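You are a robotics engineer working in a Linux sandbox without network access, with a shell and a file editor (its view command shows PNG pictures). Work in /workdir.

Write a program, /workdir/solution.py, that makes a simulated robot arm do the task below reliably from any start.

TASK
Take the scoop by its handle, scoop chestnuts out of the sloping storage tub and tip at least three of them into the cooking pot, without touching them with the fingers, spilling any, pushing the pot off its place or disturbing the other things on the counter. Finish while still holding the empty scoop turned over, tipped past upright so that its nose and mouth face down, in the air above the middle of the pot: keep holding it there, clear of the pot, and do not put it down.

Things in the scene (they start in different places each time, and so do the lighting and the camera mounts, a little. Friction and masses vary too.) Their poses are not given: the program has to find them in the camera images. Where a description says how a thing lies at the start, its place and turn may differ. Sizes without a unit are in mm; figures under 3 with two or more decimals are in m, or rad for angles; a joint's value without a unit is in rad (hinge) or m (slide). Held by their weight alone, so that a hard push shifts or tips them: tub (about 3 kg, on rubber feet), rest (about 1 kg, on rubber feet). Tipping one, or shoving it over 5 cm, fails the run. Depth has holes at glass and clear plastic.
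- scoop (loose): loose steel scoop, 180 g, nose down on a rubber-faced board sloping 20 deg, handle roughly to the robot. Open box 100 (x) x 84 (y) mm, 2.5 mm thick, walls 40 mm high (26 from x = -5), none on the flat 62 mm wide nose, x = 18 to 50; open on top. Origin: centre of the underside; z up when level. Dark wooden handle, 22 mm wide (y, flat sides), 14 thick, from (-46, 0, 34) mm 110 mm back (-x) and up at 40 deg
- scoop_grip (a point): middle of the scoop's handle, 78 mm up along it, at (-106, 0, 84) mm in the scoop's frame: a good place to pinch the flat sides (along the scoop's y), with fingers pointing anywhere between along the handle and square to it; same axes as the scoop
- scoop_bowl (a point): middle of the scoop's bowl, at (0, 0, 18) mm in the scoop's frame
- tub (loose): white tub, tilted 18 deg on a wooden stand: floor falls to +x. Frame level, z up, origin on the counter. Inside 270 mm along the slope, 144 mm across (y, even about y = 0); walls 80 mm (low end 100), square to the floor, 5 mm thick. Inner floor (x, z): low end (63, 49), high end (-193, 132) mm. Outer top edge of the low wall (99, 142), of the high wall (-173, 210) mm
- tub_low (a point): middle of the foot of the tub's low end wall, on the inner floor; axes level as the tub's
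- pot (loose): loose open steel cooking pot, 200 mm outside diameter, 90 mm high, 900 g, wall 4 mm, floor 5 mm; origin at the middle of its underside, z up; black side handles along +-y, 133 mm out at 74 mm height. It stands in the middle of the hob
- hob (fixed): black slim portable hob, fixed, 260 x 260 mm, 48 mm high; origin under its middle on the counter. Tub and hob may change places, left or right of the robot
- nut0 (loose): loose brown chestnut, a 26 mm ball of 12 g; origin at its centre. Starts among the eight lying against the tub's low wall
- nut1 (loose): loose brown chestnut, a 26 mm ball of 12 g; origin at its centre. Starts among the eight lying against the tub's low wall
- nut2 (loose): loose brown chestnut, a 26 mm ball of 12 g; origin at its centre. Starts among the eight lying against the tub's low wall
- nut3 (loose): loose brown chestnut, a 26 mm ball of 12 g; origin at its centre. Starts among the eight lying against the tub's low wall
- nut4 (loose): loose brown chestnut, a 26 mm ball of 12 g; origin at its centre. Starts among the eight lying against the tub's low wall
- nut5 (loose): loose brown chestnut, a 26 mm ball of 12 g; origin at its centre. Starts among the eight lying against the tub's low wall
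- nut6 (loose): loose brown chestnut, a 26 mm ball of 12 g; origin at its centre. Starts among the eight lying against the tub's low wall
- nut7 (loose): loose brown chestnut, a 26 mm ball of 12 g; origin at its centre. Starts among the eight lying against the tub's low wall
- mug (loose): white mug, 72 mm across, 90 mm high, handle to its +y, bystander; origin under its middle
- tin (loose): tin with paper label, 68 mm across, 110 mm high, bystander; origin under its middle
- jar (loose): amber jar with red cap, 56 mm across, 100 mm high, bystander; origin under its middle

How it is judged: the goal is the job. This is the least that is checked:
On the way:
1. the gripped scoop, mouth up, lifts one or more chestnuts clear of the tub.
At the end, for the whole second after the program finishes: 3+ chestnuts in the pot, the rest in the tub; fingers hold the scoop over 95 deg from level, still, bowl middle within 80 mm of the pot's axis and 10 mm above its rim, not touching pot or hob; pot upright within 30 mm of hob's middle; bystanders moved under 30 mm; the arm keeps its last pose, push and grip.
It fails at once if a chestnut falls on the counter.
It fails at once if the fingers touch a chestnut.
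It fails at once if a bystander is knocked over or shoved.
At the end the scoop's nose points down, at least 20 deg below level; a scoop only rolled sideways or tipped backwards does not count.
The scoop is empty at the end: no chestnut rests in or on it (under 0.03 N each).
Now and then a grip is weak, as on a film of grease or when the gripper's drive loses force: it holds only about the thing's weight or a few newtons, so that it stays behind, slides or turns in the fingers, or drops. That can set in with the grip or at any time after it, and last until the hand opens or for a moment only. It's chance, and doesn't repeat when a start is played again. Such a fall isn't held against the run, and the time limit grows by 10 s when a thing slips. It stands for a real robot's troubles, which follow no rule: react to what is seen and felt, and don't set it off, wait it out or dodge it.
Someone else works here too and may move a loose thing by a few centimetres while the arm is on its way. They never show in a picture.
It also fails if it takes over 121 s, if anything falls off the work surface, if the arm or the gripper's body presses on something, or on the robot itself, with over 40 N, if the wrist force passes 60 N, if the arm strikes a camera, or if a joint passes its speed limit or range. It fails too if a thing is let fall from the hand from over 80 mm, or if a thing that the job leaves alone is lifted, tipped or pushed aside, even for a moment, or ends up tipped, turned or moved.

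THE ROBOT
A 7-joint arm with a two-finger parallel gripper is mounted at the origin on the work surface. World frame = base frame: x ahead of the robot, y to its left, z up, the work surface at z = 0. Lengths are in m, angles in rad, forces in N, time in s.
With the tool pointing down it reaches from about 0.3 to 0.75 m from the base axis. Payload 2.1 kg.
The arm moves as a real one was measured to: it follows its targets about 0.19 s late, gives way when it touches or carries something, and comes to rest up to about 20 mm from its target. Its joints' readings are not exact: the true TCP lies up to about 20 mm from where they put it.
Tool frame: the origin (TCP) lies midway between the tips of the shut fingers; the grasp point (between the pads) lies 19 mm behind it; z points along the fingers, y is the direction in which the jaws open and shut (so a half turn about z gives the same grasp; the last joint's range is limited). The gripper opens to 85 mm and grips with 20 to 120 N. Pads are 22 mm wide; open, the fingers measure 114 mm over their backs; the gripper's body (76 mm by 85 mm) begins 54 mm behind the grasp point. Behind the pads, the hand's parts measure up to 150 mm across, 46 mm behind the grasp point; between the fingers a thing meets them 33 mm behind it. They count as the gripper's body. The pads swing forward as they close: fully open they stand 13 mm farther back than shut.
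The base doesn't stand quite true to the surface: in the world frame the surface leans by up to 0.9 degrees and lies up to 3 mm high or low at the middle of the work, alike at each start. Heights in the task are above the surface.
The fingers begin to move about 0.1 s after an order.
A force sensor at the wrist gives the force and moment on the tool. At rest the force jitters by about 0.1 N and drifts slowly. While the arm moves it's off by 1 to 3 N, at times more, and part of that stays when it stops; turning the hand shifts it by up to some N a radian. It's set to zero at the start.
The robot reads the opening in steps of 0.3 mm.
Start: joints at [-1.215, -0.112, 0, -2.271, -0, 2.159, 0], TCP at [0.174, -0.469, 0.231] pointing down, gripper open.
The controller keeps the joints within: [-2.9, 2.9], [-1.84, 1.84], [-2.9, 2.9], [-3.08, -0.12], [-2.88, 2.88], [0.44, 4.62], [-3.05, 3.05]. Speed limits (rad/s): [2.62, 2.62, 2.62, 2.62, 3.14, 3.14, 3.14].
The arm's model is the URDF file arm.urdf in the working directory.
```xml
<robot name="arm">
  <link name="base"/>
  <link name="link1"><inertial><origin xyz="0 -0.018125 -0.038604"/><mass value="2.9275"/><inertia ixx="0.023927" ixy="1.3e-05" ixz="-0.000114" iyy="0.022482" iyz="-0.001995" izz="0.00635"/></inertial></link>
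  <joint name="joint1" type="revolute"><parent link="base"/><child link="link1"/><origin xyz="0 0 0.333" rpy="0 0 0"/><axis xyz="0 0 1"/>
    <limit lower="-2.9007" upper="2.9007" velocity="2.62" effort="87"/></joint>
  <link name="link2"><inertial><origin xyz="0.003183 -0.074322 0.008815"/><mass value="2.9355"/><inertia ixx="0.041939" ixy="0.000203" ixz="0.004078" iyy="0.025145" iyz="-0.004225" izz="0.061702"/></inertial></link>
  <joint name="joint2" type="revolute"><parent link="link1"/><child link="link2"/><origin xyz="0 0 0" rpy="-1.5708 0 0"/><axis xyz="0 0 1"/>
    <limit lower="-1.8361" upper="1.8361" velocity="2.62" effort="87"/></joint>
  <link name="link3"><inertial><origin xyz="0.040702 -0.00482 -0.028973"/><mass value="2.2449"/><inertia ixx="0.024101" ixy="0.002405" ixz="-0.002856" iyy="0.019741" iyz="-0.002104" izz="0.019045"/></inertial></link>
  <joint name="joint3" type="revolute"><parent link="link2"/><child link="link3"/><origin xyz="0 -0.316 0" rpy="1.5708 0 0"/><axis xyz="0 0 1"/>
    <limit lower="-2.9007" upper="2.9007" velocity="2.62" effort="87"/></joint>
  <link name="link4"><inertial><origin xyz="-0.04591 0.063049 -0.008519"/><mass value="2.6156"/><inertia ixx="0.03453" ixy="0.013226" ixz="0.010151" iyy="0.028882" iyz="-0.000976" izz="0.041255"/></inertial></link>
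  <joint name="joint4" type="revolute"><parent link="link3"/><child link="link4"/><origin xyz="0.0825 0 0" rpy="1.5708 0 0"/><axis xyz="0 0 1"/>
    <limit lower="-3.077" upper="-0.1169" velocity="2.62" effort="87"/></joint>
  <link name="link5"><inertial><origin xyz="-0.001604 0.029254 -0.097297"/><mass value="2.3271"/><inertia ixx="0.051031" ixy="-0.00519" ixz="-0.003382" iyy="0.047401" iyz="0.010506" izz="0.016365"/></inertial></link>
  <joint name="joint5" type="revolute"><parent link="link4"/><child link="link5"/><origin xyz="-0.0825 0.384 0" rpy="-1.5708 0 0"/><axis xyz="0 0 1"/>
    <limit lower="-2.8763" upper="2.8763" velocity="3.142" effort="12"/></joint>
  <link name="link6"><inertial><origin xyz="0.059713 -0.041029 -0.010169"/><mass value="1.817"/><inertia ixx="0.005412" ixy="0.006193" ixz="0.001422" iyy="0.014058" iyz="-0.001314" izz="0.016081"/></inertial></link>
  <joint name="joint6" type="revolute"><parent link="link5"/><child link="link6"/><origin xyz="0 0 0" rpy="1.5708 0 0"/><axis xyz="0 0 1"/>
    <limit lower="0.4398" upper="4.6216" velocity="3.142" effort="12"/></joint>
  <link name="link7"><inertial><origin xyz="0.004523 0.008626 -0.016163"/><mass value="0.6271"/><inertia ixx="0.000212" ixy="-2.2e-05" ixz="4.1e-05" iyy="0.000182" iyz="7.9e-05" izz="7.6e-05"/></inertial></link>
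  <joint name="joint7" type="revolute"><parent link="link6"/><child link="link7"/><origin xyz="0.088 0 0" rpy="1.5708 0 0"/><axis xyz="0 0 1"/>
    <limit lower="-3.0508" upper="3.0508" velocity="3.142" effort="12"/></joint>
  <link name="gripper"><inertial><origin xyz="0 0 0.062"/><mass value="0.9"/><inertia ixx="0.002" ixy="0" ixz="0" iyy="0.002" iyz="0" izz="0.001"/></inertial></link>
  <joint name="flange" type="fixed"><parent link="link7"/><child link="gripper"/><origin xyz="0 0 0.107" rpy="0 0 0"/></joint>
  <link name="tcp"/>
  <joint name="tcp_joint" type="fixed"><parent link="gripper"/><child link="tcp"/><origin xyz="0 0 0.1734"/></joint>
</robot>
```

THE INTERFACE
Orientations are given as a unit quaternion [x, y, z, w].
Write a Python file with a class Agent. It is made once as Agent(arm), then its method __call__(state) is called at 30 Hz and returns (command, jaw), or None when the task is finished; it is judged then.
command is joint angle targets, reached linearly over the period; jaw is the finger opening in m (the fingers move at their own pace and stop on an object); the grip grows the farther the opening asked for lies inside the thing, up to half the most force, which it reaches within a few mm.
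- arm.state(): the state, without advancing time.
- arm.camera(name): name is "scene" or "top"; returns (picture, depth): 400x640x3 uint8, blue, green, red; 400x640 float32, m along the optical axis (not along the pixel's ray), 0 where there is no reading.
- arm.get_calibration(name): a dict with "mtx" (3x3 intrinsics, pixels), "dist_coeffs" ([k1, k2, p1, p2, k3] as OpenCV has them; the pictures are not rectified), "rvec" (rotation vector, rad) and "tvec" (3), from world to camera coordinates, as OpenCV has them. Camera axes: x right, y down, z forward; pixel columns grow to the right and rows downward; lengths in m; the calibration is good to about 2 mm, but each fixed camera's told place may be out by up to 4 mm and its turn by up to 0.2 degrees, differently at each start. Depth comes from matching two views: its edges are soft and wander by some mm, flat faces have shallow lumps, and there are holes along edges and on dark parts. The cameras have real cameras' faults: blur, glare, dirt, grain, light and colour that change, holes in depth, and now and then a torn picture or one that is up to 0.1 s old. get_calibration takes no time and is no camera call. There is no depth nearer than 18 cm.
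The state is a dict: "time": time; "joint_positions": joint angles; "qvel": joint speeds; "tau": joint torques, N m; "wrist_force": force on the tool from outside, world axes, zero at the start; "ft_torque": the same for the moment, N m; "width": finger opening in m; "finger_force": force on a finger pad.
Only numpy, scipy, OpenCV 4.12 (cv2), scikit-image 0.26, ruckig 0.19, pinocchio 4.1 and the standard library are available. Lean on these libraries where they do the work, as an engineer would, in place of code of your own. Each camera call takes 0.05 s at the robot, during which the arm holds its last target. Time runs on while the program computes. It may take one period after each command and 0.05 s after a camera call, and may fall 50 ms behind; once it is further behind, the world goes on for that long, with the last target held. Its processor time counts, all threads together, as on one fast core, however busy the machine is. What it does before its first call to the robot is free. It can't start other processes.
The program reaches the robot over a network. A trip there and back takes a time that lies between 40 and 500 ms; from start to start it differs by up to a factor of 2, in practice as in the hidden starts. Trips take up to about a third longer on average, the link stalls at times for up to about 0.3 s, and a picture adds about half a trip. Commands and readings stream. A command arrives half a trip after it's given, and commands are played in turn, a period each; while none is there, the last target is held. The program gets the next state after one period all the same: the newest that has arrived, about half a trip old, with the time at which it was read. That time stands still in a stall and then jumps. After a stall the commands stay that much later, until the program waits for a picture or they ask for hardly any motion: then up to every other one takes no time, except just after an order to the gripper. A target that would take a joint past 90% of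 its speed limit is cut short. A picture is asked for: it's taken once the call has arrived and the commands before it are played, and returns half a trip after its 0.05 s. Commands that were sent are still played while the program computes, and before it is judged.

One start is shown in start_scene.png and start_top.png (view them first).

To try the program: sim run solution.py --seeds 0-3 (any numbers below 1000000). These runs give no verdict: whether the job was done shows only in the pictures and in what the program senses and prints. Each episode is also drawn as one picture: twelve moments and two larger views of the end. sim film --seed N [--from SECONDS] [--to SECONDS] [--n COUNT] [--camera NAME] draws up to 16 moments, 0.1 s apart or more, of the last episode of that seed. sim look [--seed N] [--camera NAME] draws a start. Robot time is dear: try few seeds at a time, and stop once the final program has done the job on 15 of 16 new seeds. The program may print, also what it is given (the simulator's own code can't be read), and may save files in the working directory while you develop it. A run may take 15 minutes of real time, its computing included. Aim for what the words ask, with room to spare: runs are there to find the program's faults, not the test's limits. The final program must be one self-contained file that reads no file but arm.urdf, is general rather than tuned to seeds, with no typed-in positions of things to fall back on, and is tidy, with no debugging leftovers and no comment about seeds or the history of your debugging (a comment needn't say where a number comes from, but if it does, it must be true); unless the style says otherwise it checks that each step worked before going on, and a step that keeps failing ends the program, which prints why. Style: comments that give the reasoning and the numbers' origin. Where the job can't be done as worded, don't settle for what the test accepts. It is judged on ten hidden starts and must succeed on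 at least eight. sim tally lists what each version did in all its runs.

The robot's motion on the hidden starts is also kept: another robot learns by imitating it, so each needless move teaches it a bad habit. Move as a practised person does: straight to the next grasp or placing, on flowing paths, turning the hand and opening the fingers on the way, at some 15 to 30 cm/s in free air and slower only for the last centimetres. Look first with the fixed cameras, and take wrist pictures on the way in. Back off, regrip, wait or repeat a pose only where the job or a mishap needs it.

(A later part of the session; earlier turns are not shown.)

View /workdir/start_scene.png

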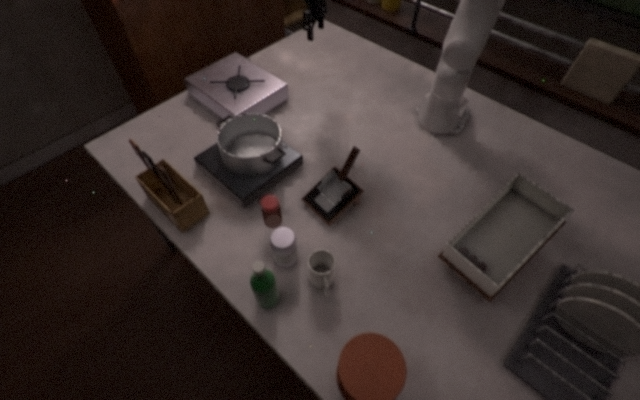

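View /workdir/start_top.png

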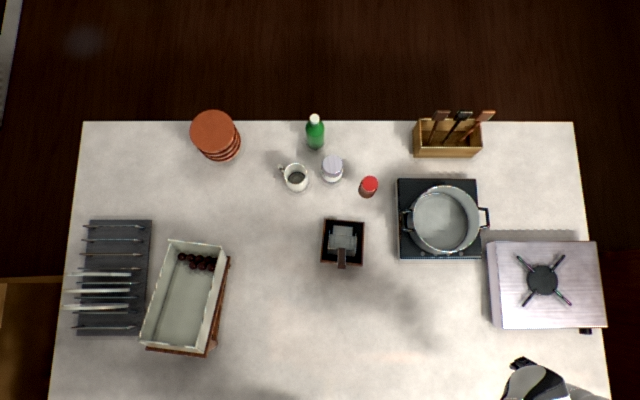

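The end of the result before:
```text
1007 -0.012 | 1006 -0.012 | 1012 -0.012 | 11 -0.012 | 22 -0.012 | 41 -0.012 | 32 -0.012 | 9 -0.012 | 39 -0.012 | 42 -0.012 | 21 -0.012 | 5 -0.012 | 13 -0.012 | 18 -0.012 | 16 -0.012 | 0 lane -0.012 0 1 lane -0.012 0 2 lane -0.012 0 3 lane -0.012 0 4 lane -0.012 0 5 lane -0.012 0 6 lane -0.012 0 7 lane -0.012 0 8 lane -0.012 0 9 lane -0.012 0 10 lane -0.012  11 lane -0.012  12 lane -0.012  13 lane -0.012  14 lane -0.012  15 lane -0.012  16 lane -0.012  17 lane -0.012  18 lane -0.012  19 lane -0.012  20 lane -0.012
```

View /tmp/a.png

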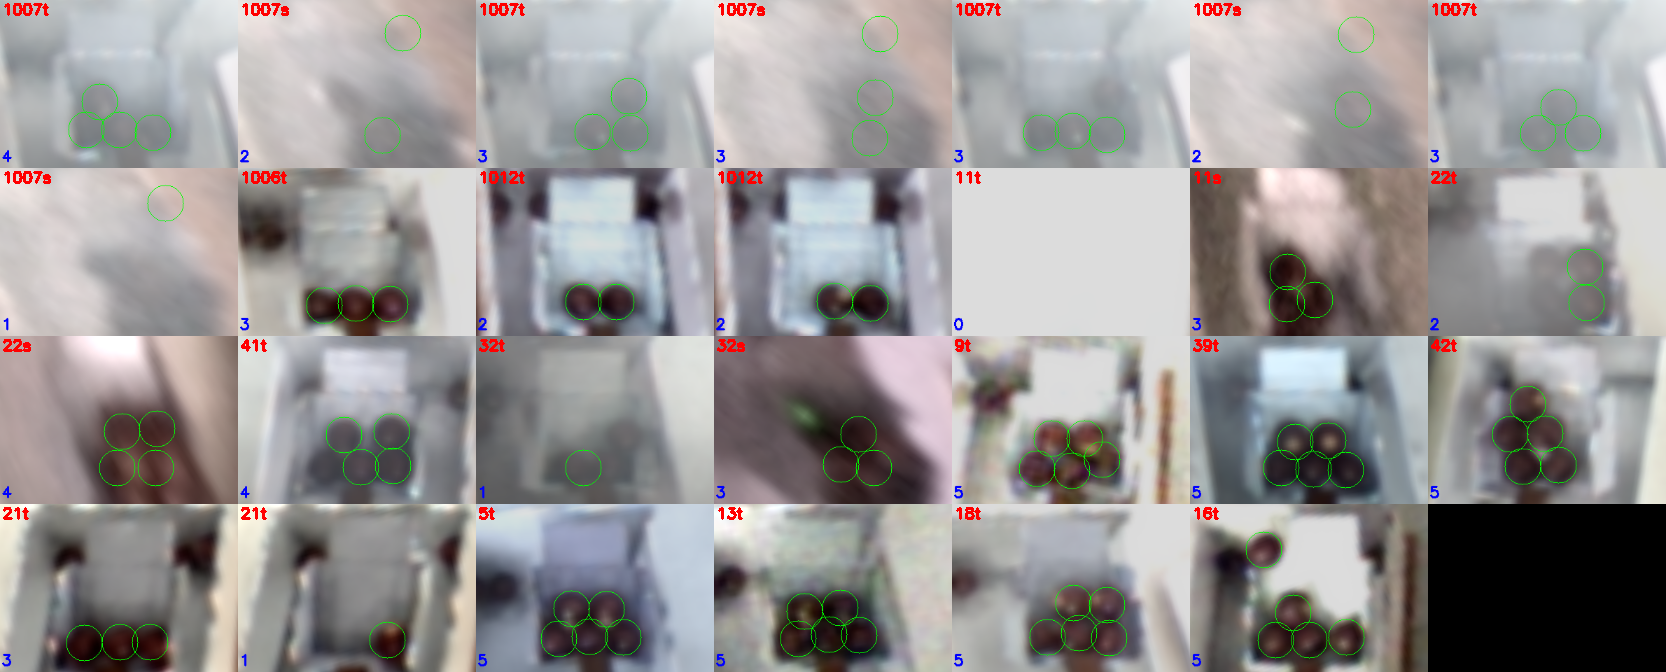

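```bash
cd /workdir && export OMP_NUM_THREADS=1 OPENBLAS_NUM_THREADS=1 && cat dev/ends.py && sim run solution.py --seeds 2000-2007 | tee /tmp/final_a.txt | grep -v "drawn"
```

```text
import cv2,re,numpy as np
F=re.findall(r'seed (\d+) drawn, picture: (\S+)',open('/tmp/final.txt').read()); ims=[]
for s,f in F:
    im=cv2.imread(f)[675:]; im=np.hstack([im[110:375,20:590],im[30:295,650:1190]]); im=cv2.resize(im,None,fx=1.5,fy=1.5,interpolation=cv2.INTER_CUBIC); cv2.putText(im,s,(4,24),0,.8,(0,255,255),2); ims.append(im)
for i in range(0,len(ims),4): cv2.imwrite('/tmp/e%d.png'%(i//4),np.vstack(ims[i:i+4]))
print(len(ims))
seed 2000: ran (24.84 s, 0.89 s of it while the program computed)
  peaks (forces smoothed over 0.04 s; joint_speed as a share of its limit): {'wrist_N': 7.5, 'joint_speed': 0.32}
  printed:
    Done: at least 3 chestnuts tipped into the pot.
seed 2001: ran (24.56 s, 0.82 s of it while the program computed)
  peaks (forces smoothed over 0.04 s; joint_speed as a share of its limit): {'wrist_N': 5.62, 'joint_speed': 0.47}
  printed:
    Done: at least 5 chestnuts tipped into the pot.
seed 2002: ran (25.56 s, 0.87 s of it while the program computed)
  peaks (forces smoothed over 0.04 s; joint_speed as a share of its limit): {'wrist_N': 10.17, 'joint_speed': 0.32}
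  printed:
    Done: at least 5 chestnuts tipped into the pot.
seed 2003: ran (25.67 s, 1.02 s of it while the program computed)
  peaks (forces smoothed over 0.04 s; joint_speed as a share of its limit): {'wrist_N': 13.84, 'joint_speed': 0.34}
  printed:
    At 8.8 s: the grip went weak.
    Done: at least 3 chestnuts tipped into the pot.
seed 2004: ran (25.2 s, 0.92 s of it while the program computed)
  peaks (forces smoothed over 0.04 s; joint_speed as a share of its limit): {'wrist_N': 9.12, 'joint_speed': 0.31}
  printed:
    Done: at least 5 chestnuts tipped into the pot.
seed 2005: ran (47.91 s, 1.26 s of it while the program computed)
  peaks (forces smoothed over 0.04 s; joint_speed as a share of its limit): {'wrist_N': 13.7, 'joint_speed': 0.47}
  printed:
    Done: at least 3 chestnuts tipped into the pot.
seed 2006: ran (23.99 s, 0.83 s of it while the program computed)
  peaks (forces smoothed over 0.04 s; joint_speed as a share of its limit): {'wrist_N': 13.26, 'joint_speed': 0.46}
  printed:
    Done: at least 4 chestnuts tipped into the pot.
seed 2007: ran (24.28 s, 0.83 s of it while the program computed)
  peaks (forces smoothed over 0.04 s; joint_speed as a share of its limit): {'wrist_N': 9.18, 'joint_speed': 0.3}
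  printed:
    Done: at least 4 chestnuts tipped into the pot.
8 run
```

```bash
cd /workdir && export OMP_NUM_THREADS=1 OPENBLAS_NUM_THREADS=1 && sim run solution.py --seeds 2008-2015 | tee /tmp/final_b.txt | sed 's/peaks (.*limit)//' | grep -v "drawn\|printed"; cat /tmp/final_a.txt /tmp/final_b.txt > /tmp/final.txt; python dev/ends.py; grep drawn /tmp/final.txt | head -3
```

```text
seed 2008: ran (25.89 s, 0.87 s of it while the program computed)
  : {'wrist_N': 10.22, 'joint_speed': 0.31}
    Done: at least 5 chestnuts tipped into the pot.
seed 2009: ran (26.14 s, 0.98 s of it while the program computed)
  : {'wrist_N': 10.54, 'joint_speed': 0.46}
    At 8.8 s: the grip went weak.
    Done: at least 5 chestnuts tipped into the pot.
seed 2010: ran (25.0 s, 0.98 s of it while the program computed)
  : {'wrist_N': 10.81, 'joint_speed': 0.3}
    At 7.0 s: the grip went weak.
    Done: at least 3 chestnuts tipped into the pot.
seed 2011: ran (24.23 s, 0.91 s of it while the program computed)
  : {'wrist_N': 8.89, 'joint_speed': 0.37}
    Done: at least 4 chestnuts tipped into the pot.
seed 2012: ran (23.82 s, 0.78 s of it while the program computed)
  : {'wrist_N': 13.42, 'joint_speed': 0.29}
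    Done: at least 4 chestnuts tipped into the pot.
seed 2013: ran (30.18 s, 0.89 s of it while the program computed)
  : {'wrist_N': 8.77, 'joint_speed': 0.31}
    At 7.1 s: the grip went weak.
    Done: at least 5 chestnuts tipped into the pot.
seed 2014: ran (25.27 s, 0.81 s of it while the program computed)
  : {'wrist_N': 8.03, 'joint_speed': 0.32}
    Done: at least 5 chestnuts tipped into the pot.
seed 2015: ran (24.27 s, 0.88 s of it while the program computed)
  : {'wrist_N': 5.8, 'joint_speed': 0.32}
    Done: at least 5 chestnuts tipped into the pot.
8 run
16
seed 2000 drawn, picture: /workdir/pics/film_88_2000.png
seed 2001 drawn, picture: /workdir/pics/film_88_2001.png
seed 2002 drawn, picture: /workdir/pics/film_88_2002.png
```

View /tmp/e0.png

View /tmp/e1.png

View /tmp/e2.png

View /tmp/e3.png

View /workdir/pics/film_88_2005.png

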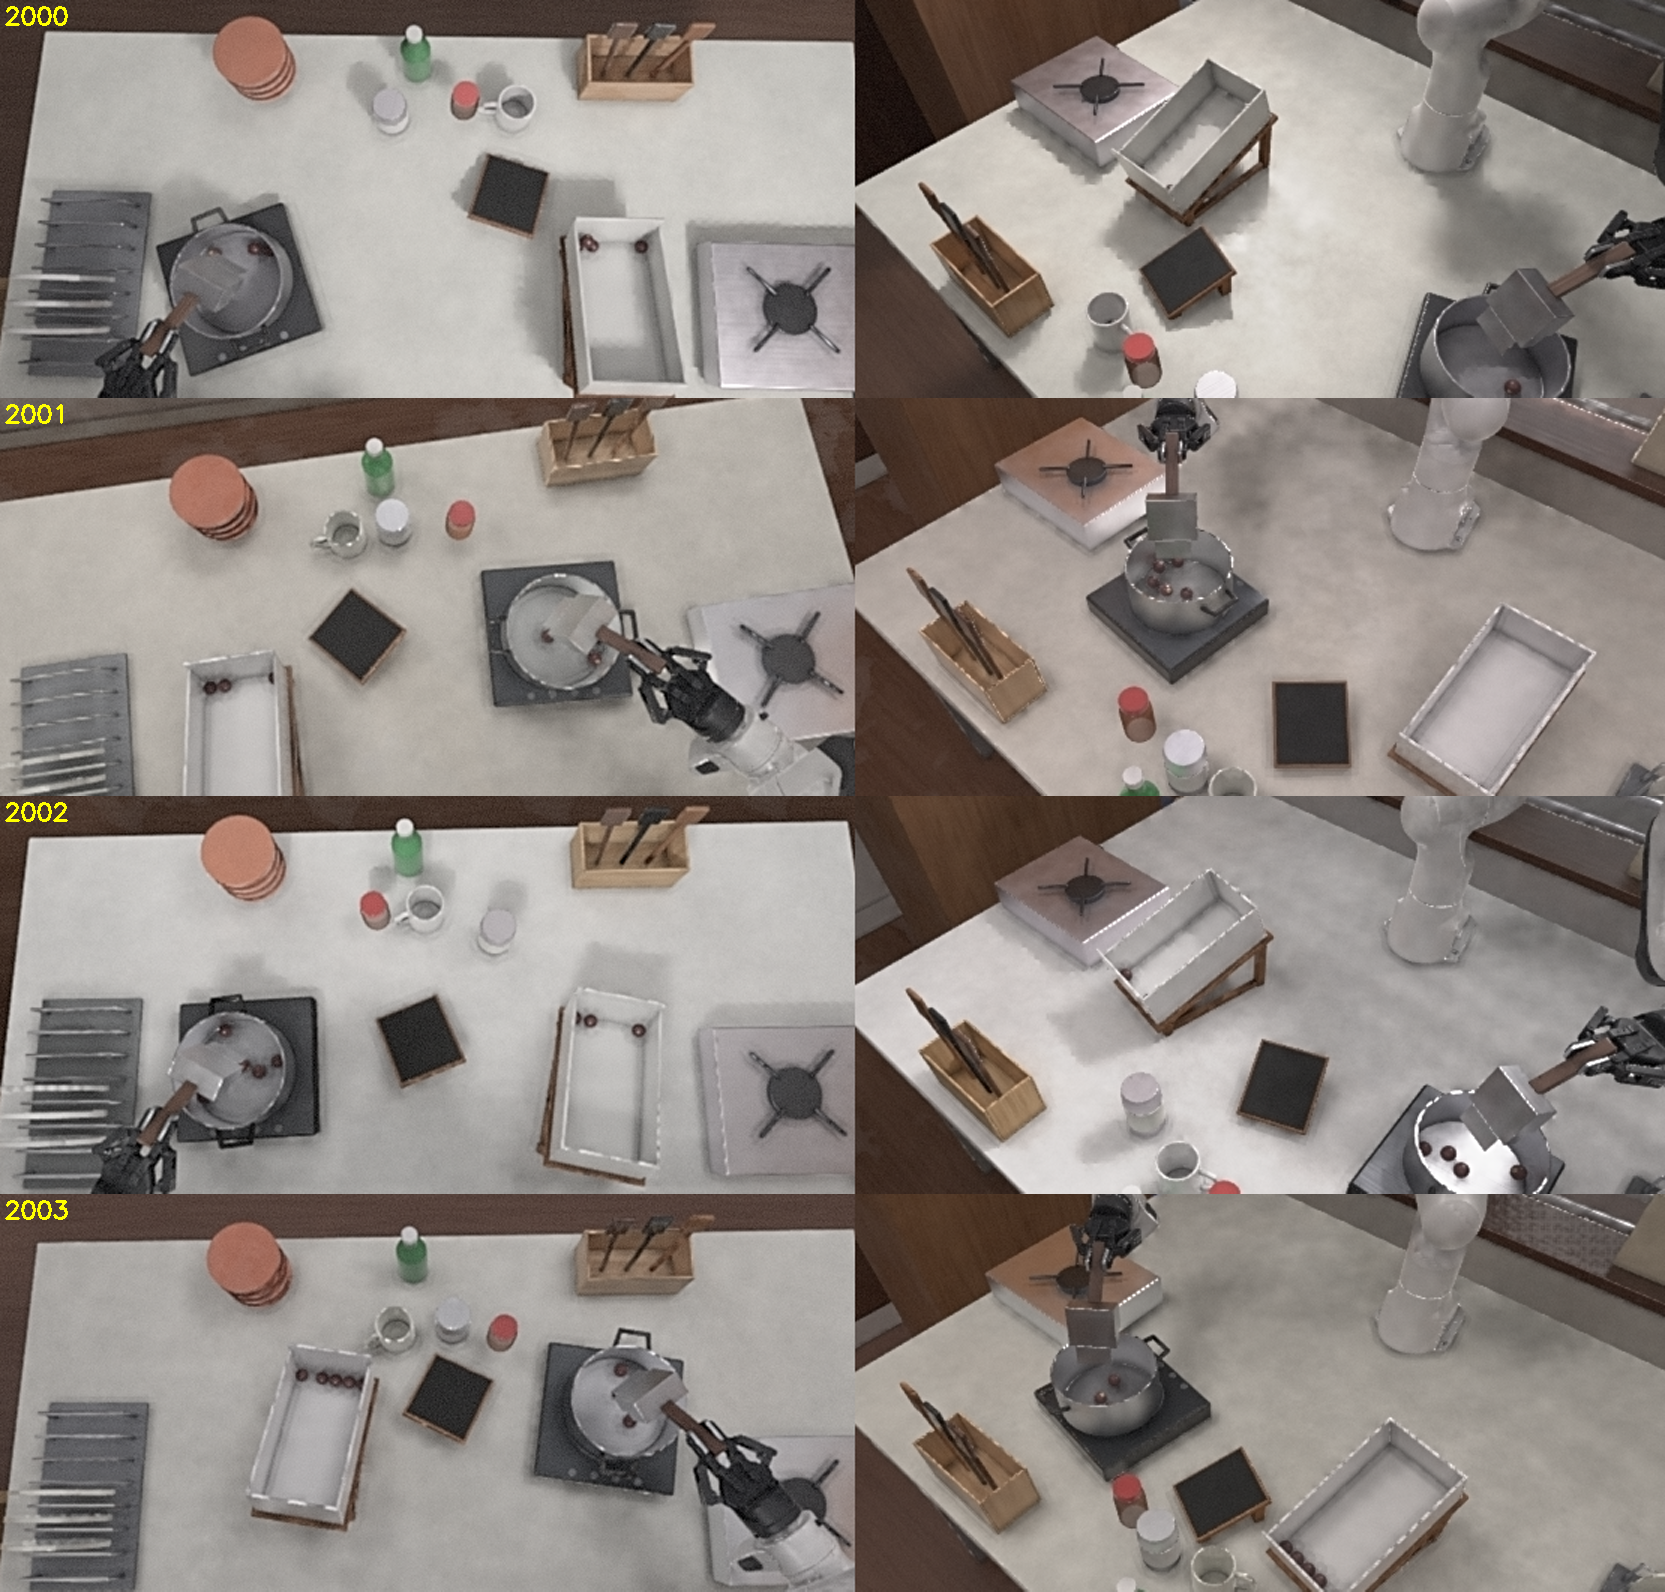

